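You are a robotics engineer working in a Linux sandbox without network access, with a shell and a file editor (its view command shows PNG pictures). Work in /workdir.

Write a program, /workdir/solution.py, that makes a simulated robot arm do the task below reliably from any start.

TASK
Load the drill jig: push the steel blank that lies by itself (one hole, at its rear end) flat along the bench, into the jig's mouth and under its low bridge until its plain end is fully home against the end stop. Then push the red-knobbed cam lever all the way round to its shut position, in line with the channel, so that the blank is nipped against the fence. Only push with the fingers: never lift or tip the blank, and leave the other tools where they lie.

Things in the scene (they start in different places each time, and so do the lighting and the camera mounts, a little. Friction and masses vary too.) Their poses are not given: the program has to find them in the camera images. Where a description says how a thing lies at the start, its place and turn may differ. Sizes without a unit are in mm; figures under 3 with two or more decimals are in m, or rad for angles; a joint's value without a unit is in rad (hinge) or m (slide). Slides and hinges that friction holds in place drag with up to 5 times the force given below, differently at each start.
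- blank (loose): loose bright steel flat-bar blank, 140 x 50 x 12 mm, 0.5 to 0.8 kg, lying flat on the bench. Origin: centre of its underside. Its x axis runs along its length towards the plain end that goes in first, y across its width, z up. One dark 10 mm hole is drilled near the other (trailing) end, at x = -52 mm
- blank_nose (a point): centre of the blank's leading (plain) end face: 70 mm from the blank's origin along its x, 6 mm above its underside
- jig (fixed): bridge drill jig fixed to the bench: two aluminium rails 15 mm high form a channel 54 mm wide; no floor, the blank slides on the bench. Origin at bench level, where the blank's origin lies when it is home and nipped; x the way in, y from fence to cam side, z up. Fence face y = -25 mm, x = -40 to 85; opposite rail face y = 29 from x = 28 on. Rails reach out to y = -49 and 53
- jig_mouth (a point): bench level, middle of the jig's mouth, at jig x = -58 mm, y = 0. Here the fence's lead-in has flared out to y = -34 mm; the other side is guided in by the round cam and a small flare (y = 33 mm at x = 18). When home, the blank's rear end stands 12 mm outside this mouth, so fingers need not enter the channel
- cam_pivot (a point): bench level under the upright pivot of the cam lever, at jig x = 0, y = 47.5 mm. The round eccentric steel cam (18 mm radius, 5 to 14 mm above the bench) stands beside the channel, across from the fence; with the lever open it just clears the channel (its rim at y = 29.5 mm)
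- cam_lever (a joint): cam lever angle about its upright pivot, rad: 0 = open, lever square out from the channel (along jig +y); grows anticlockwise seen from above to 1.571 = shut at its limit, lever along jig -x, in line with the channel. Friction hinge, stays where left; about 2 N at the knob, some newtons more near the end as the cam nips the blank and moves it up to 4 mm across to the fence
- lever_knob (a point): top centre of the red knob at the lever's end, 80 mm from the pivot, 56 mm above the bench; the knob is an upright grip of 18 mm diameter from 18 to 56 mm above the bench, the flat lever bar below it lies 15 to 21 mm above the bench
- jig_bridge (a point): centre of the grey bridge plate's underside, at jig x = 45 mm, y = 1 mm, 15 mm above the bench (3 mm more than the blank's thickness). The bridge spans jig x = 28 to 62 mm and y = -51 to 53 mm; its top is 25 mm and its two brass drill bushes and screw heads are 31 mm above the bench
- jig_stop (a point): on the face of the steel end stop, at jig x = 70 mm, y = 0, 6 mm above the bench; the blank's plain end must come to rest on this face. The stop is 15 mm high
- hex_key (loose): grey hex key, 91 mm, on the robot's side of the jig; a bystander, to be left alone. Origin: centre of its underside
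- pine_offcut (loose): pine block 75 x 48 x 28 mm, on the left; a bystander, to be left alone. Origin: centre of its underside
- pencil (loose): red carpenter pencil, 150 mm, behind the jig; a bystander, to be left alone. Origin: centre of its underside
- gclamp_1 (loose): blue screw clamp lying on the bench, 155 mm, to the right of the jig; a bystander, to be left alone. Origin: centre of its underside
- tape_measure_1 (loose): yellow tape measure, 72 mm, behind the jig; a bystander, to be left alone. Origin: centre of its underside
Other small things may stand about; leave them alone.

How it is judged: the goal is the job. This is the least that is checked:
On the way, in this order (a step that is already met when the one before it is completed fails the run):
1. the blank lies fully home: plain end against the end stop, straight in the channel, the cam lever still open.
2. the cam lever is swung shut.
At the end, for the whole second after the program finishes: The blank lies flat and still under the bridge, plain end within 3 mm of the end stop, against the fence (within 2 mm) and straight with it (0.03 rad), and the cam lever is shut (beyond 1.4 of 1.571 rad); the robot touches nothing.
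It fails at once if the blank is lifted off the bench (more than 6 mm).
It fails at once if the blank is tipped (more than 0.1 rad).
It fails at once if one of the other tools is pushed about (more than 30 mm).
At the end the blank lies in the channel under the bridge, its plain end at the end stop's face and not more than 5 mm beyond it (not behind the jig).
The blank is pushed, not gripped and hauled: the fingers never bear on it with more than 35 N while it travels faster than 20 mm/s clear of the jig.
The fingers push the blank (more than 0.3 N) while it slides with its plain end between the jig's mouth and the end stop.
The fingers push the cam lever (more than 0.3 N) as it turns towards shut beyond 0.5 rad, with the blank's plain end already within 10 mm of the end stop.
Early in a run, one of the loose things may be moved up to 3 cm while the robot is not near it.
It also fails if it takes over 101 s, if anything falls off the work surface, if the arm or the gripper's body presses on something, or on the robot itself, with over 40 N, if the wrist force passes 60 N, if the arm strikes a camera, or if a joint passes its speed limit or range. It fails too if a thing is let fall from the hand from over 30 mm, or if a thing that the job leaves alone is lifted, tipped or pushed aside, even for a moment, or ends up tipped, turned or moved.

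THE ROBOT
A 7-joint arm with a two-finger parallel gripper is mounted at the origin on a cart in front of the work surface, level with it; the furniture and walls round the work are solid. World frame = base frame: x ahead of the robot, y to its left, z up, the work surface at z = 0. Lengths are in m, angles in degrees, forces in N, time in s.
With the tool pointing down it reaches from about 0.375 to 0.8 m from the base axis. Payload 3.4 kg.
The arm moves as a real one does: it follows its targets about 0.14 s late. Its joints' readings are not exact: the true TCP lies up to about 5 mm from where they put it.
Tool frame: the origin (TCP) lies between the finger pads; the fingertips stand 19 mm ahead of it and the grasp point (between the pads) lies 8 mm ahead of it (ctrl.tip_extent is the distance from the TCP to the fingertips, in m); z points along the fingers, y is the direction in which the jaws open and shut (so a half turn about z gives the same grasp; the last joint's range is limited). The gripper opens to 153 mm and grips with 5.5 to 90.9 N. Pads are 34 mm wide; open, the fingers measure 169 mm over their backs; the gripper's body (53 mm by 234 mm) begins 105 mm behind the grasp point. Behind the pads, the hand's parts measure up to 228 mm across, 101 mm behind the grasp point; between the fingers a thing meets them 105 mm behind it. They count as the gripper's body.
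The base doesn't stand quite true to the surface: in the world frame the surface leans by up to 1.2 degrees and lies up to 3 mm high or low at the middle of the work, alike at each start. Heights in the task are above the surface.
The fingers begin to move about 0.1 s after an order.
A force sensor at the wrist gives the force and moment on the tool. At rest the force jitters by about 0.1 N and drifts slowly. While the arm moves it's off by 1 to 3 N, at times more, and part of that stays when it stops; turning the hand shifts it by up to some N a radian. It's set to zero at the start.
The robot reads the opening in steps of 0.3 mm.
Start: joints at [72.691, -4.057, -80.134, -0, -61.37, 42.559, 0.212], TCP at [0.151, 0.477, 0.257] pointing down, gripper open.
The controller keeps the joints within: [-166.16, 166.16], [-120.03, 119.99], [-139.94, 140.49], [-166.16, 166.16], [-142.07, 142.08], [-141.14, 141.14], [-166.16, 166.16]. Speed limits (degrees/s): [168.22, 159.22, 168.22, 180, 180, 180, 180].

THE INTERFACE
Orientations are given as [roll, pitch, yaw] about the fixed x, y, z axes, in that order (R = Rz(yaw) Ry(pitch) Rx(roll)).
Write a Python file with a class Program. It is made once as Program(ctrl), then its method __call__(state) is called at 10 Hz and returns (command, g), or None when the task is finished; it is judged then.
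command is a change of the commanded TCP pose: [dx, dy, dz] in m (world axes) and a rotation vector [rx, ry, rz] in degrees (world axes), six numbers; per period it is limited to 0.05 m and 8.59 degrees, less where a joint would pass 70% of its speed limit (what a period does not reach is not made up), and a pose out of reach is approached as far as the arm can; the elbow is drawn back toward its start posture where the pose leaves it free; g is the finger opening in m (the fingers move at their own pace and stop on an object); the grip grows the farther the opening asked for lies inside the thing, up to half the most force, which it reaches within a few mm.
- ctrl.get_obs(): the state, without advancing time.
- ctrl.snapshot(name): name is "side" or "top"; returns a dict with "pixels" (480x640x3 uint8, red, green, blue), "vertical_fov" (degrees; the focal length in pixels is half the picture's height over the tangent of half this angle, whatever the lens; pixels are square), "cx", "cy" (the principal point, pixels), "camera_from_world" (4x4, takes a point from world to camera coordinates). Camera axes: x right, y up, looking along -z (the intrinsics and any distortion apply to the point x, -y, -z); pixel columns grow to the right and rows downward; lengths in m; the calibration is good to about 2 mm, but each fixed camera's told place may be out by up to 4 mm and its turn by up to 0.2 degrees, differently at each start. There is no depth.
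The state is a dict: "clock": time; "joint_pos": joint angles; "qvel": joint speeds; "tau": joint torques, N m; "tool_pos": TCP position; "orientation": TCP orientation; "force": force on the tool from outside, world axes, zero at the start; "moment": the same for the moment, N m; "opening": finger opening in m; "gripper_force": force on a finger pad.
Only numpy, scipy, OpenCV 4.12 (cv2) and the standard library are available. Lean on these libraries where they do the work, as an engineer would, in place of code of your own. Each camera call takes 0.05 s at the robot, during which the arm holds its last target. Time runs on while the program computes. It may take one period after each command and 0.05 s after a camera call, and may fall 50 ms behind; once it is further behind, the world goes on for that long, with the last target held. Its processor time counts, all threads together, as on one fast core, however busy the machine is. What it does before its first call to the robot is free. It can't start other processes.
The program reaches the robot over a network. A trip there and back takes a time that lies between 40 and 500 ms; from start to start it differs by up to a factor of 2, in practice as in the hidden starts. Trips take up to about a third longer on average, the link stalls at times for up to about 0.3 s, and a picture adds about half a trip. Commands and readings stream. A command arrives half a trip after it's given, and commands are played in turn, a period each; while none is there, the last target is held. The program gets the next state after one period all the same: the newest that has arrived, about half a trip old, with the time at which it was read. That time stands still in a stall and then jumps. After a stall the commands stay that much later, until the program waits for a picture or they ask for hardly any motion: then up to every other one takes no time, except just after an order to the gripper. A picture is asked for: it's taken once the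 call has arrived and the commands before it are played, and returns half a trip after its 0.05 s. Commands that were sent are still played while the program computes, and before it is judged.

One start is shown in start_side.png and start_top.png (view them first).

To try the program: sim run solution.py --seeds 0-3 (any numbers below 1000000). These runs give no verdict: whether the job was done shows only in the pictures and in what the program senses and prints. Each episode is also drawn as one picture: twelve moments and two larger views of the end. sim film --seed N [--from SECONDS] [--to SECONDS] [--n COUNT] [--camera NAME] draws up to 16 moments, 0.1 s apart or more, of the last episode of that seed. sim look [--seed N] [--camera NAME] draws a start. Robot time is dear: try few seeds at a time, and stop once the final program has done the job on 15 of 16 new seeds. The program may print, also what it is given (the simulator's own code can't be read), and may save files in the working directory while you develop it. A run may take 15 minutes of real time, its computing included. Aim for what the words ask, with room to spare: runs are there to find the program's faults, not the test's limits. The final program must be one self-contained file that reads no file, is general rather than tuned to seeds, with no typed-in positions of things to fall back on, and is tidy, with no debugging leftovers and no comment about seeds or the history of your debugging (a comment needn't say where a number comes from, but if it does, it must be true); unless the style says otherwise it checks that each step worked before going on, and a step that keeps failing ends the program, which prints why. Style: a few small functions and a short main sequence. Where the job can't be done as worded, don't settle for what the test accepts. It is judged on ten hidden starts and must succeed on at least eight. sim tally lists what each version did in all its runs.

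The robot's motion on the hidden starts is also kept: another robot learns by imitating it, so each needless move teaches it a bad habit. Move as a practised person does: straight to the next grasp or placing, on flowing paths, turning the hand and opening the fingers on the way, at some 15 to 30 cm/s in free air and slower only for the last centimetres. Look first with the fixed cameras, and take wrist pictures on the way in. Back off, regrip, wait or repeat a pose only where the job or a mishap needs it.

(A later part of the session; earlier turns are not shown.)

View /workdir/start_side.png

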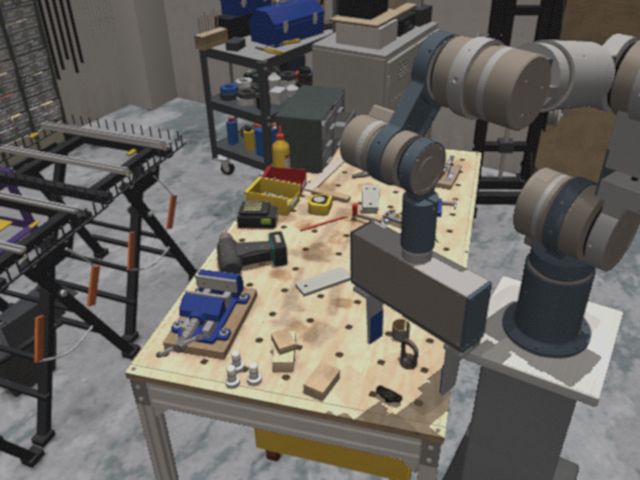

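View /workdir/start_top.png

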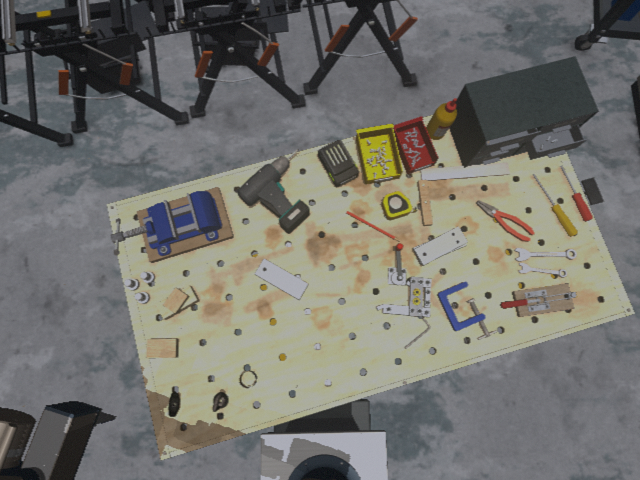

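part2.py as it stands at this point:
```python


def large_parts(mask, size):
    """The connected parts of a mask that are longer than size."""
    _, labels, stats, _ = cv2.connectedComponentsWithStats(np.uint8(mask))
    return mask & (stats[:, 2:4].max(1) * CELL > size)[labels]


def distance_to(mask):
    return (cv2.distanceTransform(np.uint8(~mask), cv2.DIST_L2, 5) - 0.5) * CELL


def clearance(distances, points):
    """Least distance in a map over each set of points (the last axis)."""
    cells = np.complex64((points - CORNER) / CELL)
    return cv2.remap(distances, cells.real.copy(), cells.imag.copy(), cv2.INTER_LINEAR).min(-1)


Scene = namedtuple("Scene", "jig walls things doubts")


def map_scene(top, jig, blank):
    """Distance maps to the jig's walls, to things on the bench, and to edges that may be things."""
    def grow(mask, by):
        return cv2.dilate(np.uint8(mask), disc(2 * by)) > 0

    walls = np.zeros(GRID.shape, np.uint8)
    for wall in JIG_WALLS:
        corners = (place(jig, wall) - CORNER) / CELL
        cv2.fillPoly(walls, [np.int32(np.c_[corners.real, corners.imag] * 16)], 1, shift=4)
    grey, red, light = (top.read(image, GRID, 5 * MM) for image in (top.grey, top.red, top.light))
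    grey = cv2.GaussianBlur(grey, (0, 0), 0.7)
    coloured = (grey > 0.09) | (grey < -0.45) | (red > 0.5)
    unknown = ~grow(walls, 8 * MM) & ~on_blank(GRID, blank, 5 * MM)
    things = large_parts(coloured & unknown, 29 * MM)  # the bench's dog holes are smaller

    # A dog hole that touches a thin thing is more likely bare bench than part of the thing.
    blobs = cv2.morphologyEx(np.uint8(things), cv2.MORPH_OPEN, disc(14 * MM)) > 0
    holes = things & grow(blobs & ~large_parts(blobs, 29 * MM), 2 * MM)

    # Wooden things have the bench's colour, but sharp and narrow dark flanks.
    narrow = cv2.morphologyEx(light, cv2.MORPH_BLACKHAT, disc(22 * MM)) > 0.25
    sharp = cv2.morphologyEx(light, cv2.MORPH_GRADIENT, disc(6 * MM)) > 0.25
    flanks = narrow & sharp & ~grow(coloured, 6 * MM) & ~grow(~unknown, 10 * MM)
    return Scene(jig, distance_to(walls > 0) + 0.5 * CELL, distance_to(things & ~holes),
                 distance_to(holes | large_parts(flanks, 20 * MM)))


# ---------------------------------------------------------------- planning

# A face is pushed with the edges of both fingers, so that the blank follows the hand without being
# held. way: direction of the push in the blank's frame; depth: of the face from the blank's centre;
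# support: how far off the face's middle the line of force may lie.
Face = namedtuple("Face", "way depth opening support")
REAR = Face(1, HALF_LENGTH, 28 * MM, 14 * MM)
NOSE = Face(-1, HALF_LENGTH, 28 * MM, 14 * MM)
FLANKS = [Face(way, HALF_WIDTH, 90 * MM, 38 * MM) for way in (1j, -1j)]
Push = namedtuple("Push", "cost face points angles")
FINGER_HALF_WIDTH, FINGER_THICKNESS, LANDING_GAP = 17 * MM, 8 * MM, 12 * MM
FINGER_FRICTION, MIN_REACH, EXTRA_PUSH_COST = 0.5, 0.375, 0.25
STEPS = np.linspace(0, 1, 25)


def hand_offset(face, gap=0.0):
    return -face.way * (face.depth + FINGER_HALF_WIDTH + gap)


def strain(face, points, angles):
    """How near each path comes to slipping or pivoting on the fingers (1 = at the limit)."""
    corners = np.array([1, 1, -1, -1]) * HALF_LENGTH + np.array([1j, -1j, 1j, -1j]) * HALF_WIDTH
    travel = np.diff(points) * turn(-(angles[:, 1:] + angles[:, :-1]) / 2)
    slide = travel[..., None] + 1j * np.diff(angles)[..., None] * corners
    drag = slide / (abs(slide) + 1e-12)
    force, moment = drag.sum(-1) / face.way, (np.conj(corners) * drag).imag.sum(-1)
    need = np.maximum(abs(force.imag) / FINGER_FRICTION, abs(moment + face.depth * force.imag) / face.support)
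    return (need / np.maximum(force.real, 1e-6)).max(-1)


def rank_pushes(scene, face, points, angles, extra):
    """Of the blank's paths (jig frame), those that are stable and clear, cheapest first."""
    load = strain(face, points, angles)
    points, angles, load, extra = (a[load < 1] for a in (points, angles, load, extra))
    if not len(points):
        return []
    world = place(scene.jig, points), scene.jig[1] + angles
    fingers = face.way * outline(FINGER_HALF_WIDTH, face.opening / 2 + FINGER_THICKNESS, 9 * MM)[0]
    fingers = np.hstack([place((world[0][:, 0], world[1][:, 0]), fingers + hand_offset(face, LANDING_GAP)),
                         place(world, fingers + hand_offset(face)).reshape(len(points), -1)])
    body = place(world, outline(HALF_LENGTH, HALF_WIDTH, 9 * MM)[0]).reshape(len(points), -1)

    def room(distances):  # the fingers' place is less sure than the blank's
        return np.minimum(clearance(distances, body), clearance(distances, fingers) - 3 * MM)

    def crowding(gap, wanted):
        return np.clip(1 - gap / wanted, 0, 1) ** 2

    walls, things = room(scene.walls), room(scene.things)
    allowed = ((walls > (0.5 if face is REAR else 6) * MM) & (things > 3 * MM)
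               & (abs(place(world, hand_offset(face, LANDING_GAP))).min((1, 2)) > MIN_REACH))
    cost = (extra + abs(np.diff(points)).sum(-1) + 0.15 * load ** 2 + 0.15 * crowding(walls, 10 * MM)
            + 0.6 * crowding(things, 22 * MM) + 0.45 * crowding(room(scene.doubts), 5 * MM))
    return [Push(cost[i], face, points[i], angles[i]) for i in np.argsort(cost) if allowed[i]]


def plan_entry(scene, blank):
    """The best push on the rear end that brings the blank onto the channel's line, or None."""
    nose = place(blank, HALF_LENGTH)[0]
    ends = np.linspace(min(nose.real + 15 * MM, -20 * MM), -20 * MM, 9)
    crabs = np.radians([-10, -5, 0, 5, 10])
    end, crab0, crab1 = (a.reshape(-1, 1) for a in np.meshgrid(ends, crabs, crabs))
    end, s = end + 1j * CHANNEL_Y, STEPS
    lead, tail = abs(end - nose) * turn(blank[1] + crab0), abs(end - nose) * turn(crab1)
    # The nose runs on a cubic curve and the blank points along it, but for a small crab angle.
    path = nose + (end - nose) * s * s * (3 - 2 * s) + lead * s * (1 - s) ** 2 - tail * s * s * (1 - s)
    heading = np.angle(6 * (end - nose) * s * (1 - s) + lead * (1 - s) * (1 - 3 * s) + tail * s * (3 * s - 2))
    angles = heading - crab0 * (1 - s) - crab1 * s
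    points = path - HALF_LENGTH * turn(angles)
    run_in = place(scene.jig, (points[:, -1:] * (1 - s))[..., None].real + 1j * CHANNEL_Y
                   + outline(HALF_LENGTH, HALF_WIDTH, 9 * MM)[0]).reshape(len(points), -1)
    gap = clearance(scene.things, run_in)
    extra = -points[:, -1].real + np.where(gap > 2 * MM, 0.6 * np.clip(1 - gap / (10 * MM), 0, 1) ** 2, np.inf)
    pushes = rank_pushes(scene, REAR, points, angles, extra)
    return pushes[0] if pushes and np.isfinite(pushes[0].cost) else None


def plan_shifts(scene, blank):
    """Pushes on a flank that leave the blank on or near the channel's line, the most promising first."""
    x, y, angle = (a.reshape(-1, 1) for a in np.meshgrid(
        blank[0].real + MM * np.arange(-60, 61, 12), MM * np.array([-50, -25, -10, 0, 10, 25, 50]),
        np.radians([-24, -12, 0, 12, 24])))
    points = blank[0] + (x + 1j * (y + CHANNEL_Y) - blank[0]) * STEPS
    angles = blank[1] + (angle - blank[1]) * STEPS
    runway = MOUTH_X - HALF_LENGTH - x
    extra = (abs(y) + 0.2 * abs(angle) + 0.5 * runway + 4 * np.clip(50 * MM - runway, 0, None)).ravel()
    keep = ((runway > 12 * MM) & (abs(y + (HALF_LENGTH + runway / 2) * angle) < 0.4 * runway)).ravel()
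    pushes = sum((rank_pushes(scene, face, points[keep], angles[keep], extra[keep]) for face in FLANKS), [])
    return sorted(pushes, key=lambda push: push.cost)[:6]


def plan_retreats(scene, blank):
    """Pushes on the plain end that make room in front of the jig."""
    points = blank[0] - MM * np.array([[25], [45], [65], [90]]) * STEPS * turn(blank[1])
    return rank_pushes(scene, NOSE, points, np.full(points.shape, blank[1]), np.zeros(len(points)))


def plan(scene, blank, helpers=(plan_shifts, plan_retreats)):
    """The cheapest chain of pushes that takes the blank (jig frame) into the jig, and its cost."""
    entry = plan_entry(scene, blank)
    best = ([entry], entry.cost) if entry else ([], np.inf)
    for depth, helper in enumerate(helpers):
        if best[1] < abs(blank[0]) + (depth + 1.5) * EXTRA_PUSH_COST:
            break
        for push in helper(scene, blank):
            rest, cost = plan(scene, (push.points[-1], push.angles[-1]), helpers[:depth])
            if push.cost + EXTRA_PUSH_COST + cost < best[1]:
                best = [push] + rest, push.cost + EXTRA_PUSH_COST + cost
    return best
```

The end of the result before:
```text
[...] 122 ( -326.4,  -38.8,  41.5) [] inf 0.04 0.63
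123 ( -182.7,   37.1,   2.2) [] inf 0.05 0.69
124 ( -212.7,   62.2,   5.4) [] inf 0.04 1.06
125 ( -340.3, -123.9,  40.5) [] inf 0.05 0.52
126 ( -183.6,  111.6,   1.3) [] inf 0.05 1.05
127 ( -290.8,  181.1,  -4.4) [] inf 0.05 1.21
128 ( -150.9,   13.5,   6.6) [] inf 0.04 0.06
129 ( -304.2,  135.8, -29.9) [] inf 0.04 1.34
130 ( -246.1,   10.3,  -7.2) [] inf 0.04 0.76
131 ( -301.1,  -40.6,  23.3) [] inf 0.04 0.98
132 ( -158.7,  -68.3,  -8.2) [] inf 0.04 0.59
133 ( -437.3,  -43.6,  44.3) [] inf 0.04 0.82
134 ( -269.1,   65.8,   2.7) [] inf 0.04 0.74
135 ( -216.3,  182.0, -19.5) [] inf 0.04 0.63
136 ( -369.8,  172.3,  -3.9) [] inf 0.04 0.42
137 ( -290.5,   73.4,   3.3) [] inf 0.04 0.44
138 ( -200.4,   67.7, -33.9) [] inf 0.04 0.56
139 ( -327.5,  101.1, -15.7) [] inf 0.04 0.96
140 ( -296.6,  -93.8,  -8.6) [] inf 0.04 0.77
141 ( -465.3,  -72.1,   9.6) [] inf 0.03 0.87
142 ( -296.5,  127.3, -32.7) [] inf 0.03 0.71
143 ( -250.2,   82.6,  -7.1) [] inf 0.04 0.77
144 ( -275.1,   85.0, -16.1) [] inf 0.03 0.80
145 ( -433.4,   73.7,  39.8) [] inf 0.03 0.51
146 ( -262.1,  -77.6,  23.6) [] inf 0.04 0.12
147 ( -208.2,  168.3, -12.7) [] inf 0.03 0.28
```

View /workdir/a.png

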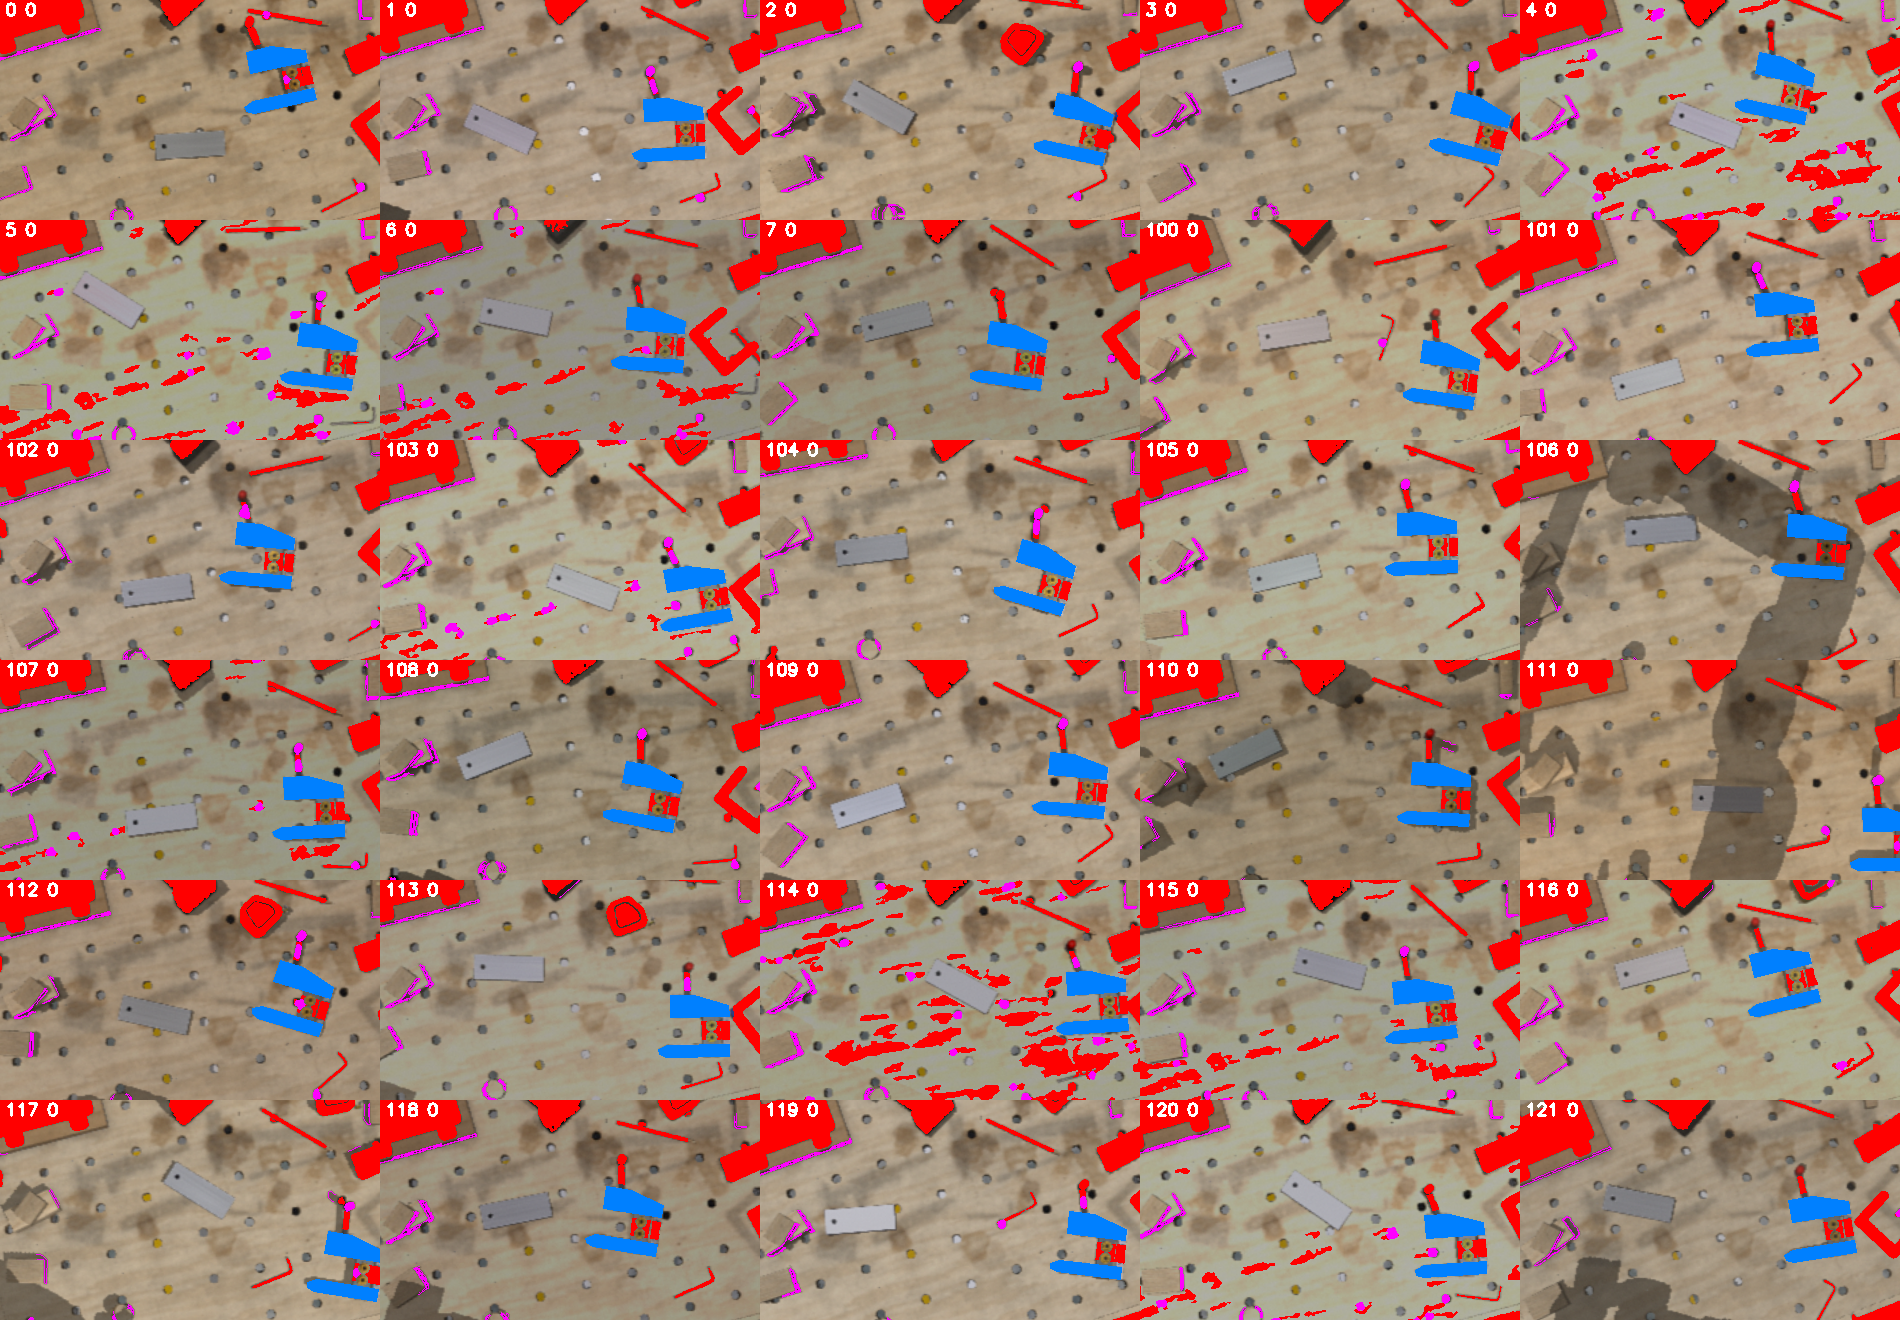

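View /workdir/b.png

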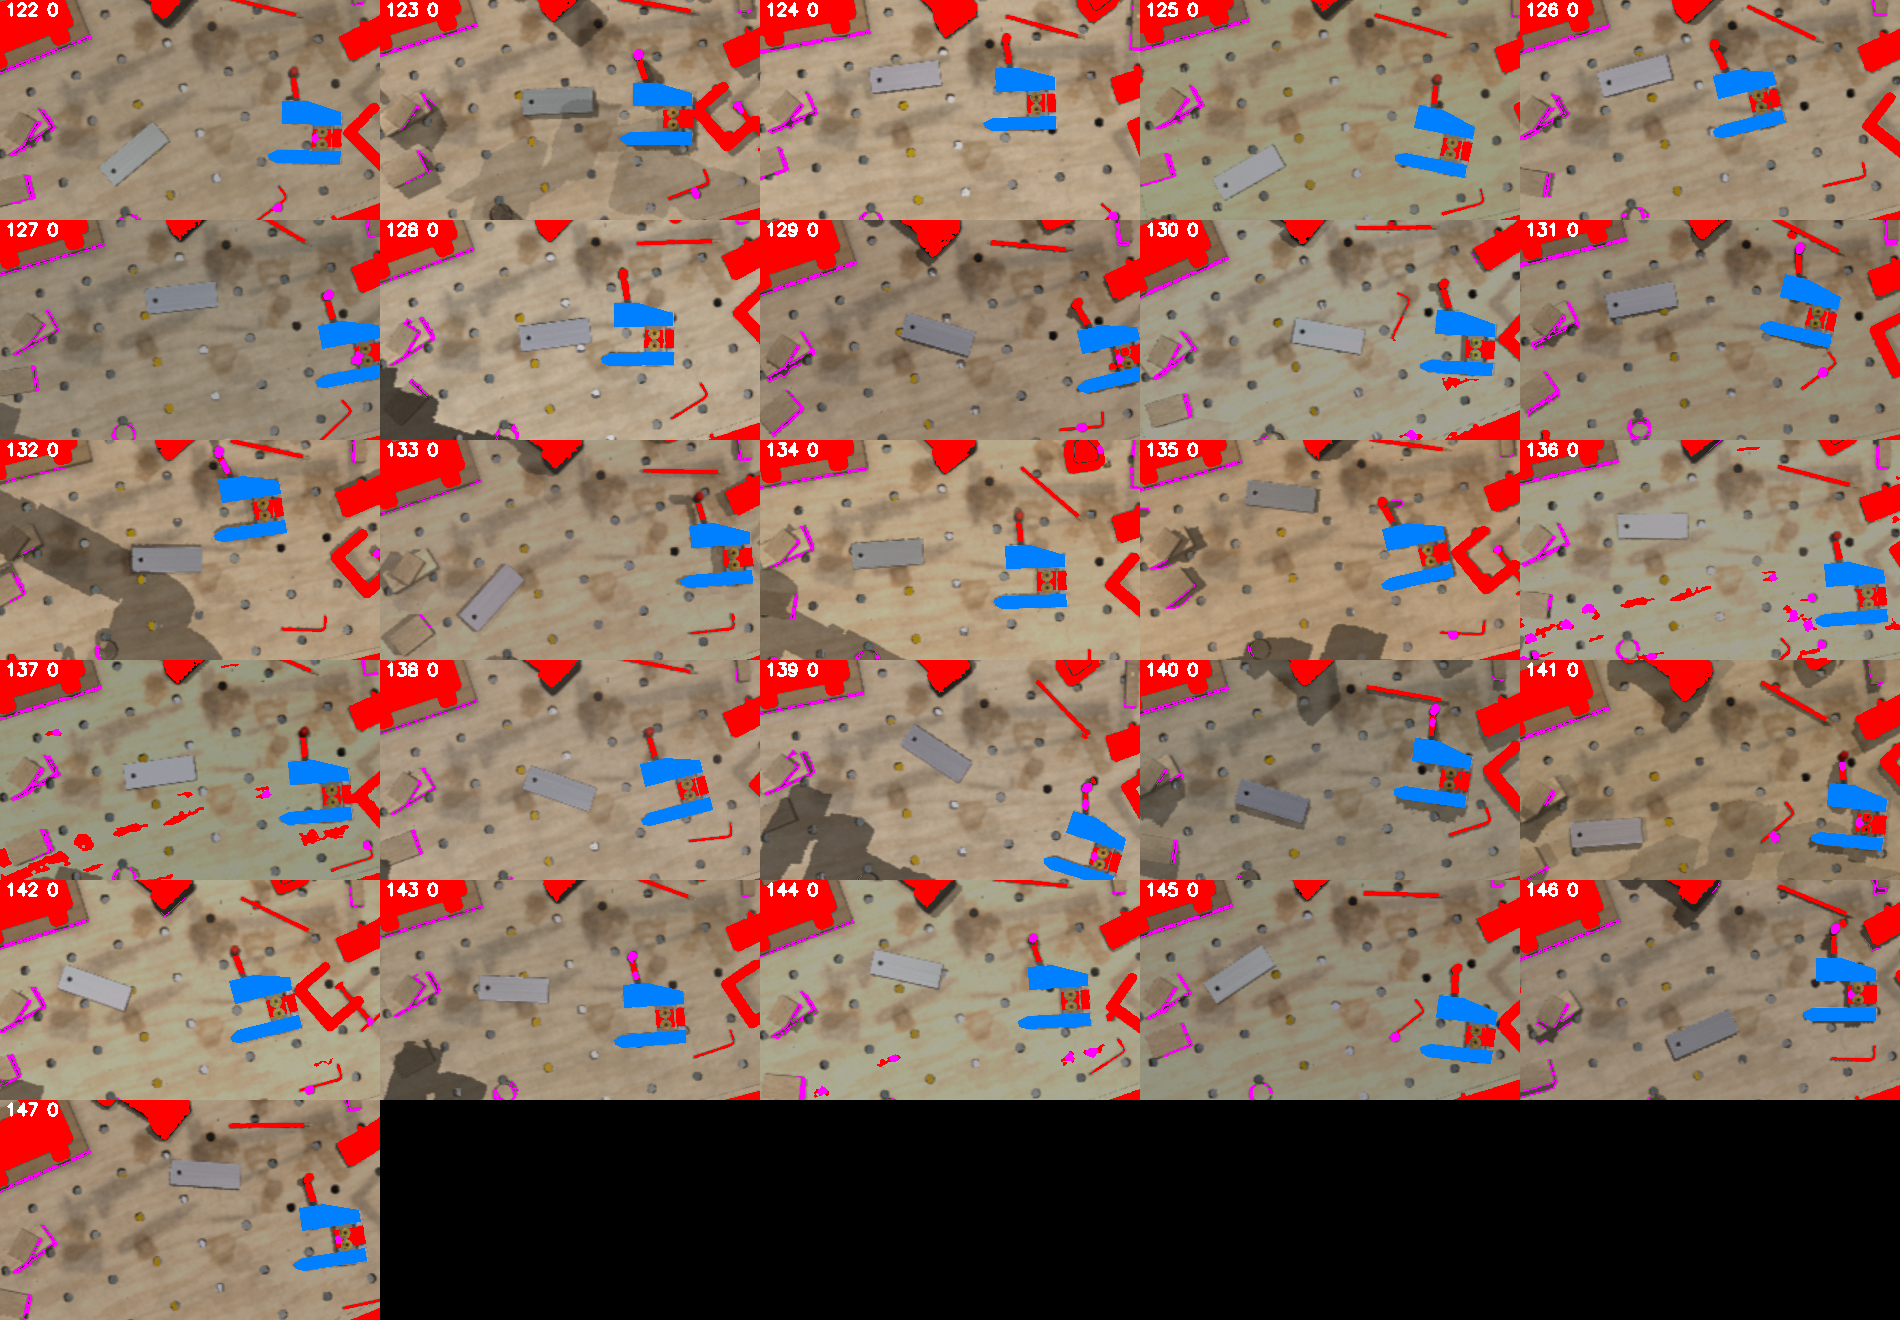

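```bash
cd /workdir; python3 - <<'E'
s=open('part2.py').read()
s=s.replace("""    walls = np.zeros(GRID.shape, np.uint8)
    for wall in JIG_WALLS:
        corners = (place(jig, wall) - CORNER) / CELL
        cv2.fillPoly(walls, [np.int32(np.c_[corners.real, corners.imag] * 16)], 1, shift=4)
""","""    def fill(polygon):
        corners = (place(jig, polygon) - CORNER) / CELL
        return cv2.fillPoly(np.zeros(GRID.shape, np.uint8),
                            [np.int32(np.c_[corners.real, corners.imag] * 16)], 1, shift=4) > 0

    walls = fill(FENCE) | fill(CAM_SIDE)
""")
s=s.replace("""    coloured = (grey > 0.09) | (grey < -0.45) | (red > 0.5)
    unknown = ~grow(walls, 8 * MM) &""","""    # Over-exposed wood looks a little grey too, so faint grey counts only where it is also dark.
    dark = light < np.log(3.0 * cv2.medianBlur(np.uint8(np.minimum(np.exp(light) / 3, 255)), 15) + 1) - 0.1
    coloured = (grey > 0.24) | (grey > 0.05) & dark | (grey < -0.45) | (red > 0.5)
    unknown = ~grow(fill(np.r_[FENCE, CAM_SIDE]) | walls, 8 * MM) &""")
s=s.replace("distance_to(walls > 0)","distance_to(walls)").replace("fill(np.r_[FENCE, CAM_SIDE]) | walls","fill(CHANNEL) | walls")
open('part2.py','w').write(s)
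s=open('part1.py').read()
a=s.index('JIG_WALLS');b=s.index('MOUTH_X')
s=s[:a]+"""FENCE = MM * np.array([-58 - 34j, -40 - 25j, 85 - 25j, 85 - 49j, -42 - 49j, -56 - 43j])
CAM_SIDE = MM * np.array([-32 + 29.5j, 85 + 29.5j, 85 + 53j, 17 + 74j, -32 + 74j])
CHANNEL = MM * np.array([-32 - 25j, 85 - 25j, 85 + 29j, -32 + 29j])
"""+s[b:]
open('part1.py','w').write(s)
E
python3 t3.py
```

View /workdir/a.png

View /workdir/b.png

```text
0 ( -181.2,  -84.0,  -8.3) [(1j, 0.29, -111), (1, 0.0, -77)] 0.36 0.06 0.14
1 ( -321.0,   26.0, -26.6) [(1, 0.77, -75)] 0.34 0.05 0.02
2 ( -376.7,  -25.6, -17.2) [(1, 0.72, -54)] 0.1 0.05 0.02
3 ( -422.6,   12.0,  33.4) [(1, 0.79, -61)] 0.13 0.05 0.02
4 ( -106.3,  -92.0,  -7.9) [(-1, 0.0, -100), (1j, 0.28, -100), (1, 0.0, -61)] 0.74 0.05 0.43
5 ( -417.3,   73.7, -25.3) [(1, 0.37, -139)] 0.59 0.05 0.23
6 ( -254.7,   41.1,  -7.6) [(1, 0.75, -57)] 0.09 0.05 0.02
7 ( -219.0,   48.4,  22.3) [((-0-1j), 0.62, -136), (1, 0.0, -96)] 0.38 0.05 0.13
100 ( -291.2,   52.8,  17.4) [] inf 0.07 0.84
101 ( -259.9,  -76.1,  10.8) [(1, 0.85, -20)] 0.24 0.07 0.02
102 ( -180.6,  -74.0,  12.4) [(1j, 0.45, -110), (1, 0.0, -76)] 0.37 0.05 0.11
103 ( -197.0,   67.5, -29.7) [(-1, 0.0, -183), ((-0-1j), 0.61, -207), (1, 0.0, -192)] 0.87 0.04 0.83
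104 ( -315.6,  -32.0,  23.5) [(1, 0.51, -74)] 0.05 0.05 0.02
105 ( -261.3,  -37.6,  11.0) [(1, 0.44, -59)] 0.04 0.05 0.02
106 ( -284.6,   24.6,   9.0) [(1, 0.95, -65)] 0.15 0.05 0.01
107 ( -279.7,    0.1,   4.2) [(1, 0.4, -63)] 0.03 0.05 0.02
108 ( -293.5,   36.1,  32.2) [((-0-1j), 0.39, -199), (1, 0.31, -103)] 0.47 0.05 0.12
109 ( -385.3,  -63.8,  23.1) [(1, 0.32, -127)] 0.02 0.05 0.03
110 ( -365.7,   79.6,  27.3) [((-0-1j), 0.68, -271), (1, 0.0, -167)] 0.48 0.05 0.16
111 ( -301.8,   94.4,  -2.1) [] inf 0.05 0.95
112 ( -241.2, -102.1,   3.5) [(1j, 0.36, -159), (1, 0.0, -66)] 0.39 0.04 0.14
113 ( -353.1,  134.9,  -3.4) [(1, 0.92, -51)] 0.18 0.05 0.02
114 ( -243.8,   58.4, -32.6) [(1, 0.64, -76)] 0.07 0.05 0.02
115 ( -154.4,  112.6, -21.2) [((-0-1j), 0.43, -108), (1, 0.0, -75)] 0.4 0.05 0.11
116 ( -226.9,   94.9,   1.3) [((-0-1j), 0.26, -144), (1, 0.0, -116)] 0.37 0.06 0.16
117 ( -300.1,  114.2, -23.0) [] inf 0.05 0.98
118 ( -204.0,   -1.8,  19.5) [((-0-1j), 0.68, -122), (1, 0.56, -53)] 0.5 0.05 0.10
119 ( -445.7,    6.4,  11.6) [] inf 0.05 1.06
120 ( -245.9,  119.6, -38.1) [(1, 0.9, -58)] 0.15 0.05 0.01
121 ( -329.0,  113.3, -20.0) [(1, 0.65, -48)] 0.11 0.05 0.03
122 ( -326.4,  -38.8,  41.5) [(1, 0.96, -79)] 0.17 0.05 0.01
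123 ( -182.7,   37.1,   2.2) [((-0-1j), 0.07, -112), (1, 0.0, -78)] 0.31 0.04 0.10
124 ( -212.7,   62.2,   5.4) [((-0-1j), 0.19, -142), (1, 0.0, -100)] 0.35 0.05 0.11
125 ( -340.3, -123.9,  40.5) [(1, 0.51, -83)] 0.06 0.05 0.02
126 ( -183.6,  111.6,   1.3) [((-0-1j), 0.05, -113), (1, 0.0, -78)] 0.36 0.04 0.15
127 ( -290.8,  181.1,  -4.4) [((-0-1j), 0.29, -208), (1, 0.0, -193)] 0.45 0.04 0.17
128 ( -150.9,   13.5,   6.6) [((-0-1j), 0.53, -80), (1, 0.0, -65)] 0.42 0.05 0.05
129 ( -304.2,  135.8, -29.9) [(1, 0.73, -46)] 0.15 0.05 0.01
130 ( -246.1,   10.3,  -7.2) [] inf 0.05 0.68
131 ( -301.1,  -40.6,  23.3) [(1, 0.47, -70)] 0.04 0.05 0.02
132 ( -158.7,  -68.3,  -8.2) [(1j, 0.29, -88), (1, 0.0, -66)] 0.41 0.04 0.19
133 ( -437.3,  -43.6,  44.3) [(1, 0.74, -64)] 0.12 0.04 0.01
134 ( -269.1,   65.8,   2.7) [(1, 0.99, -20)] 0.25 0.04 0.01
135 ( -216.3,  182.0, -19.5) [((-0-1j), 0.41, -170), (1, 0.0, -87)] 0.54 0.05 0.14
136 ( -369.8,  172.3,  -3.9) [(1, 0.96, -53)] 0.19 0.05 0.01
137 ( -290.5,   73.4,   3.3) [(1, 0.93, -20)] 0.27 0.05 0.01
138 ( -200.4,   67.7, -33.9) [(1, 0.91, -60)] 0.14 0.05 0.02
139 ( -327.5,  101.1, -15.7) [(1, 0.84, -76)] 0.12 0.05 0.02
140 ( -296.6,  -93.8,  -8.6) [(1j, 0.25, -214), (1, 0.0, -199)] 0.41 0.05 0.17
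141 ( -465.3,  -72.1,   9.6) [] inf 0.04 1.17
142 ( -296.5,  127.3, -32.7) [(1, 0.84, -70)] 0.12 0.05 0.02
143 ( -250.2,   82.6,  -7.1) [((-0-1j), 0.25, -180), (1, 0.0, -147)] 0.39 0.05 0.20
144 ( -275.1,   85.0, -16.1) [(1, 0.95, -63)] 0.15 0.05 0.03
145 ( -433.4,   73.7,  39.8) [] inf 0.05 0.65
146 ( -262.1,  -77.6,  23.6) [(1, 0.81, -60)] 0.11 0.04 0.02
147 ( -208.2,  168.3, -12.7) [((-0-1j), 0.45, -138), (1, 0.0, -97)] 0.46 0.05 0.14
```

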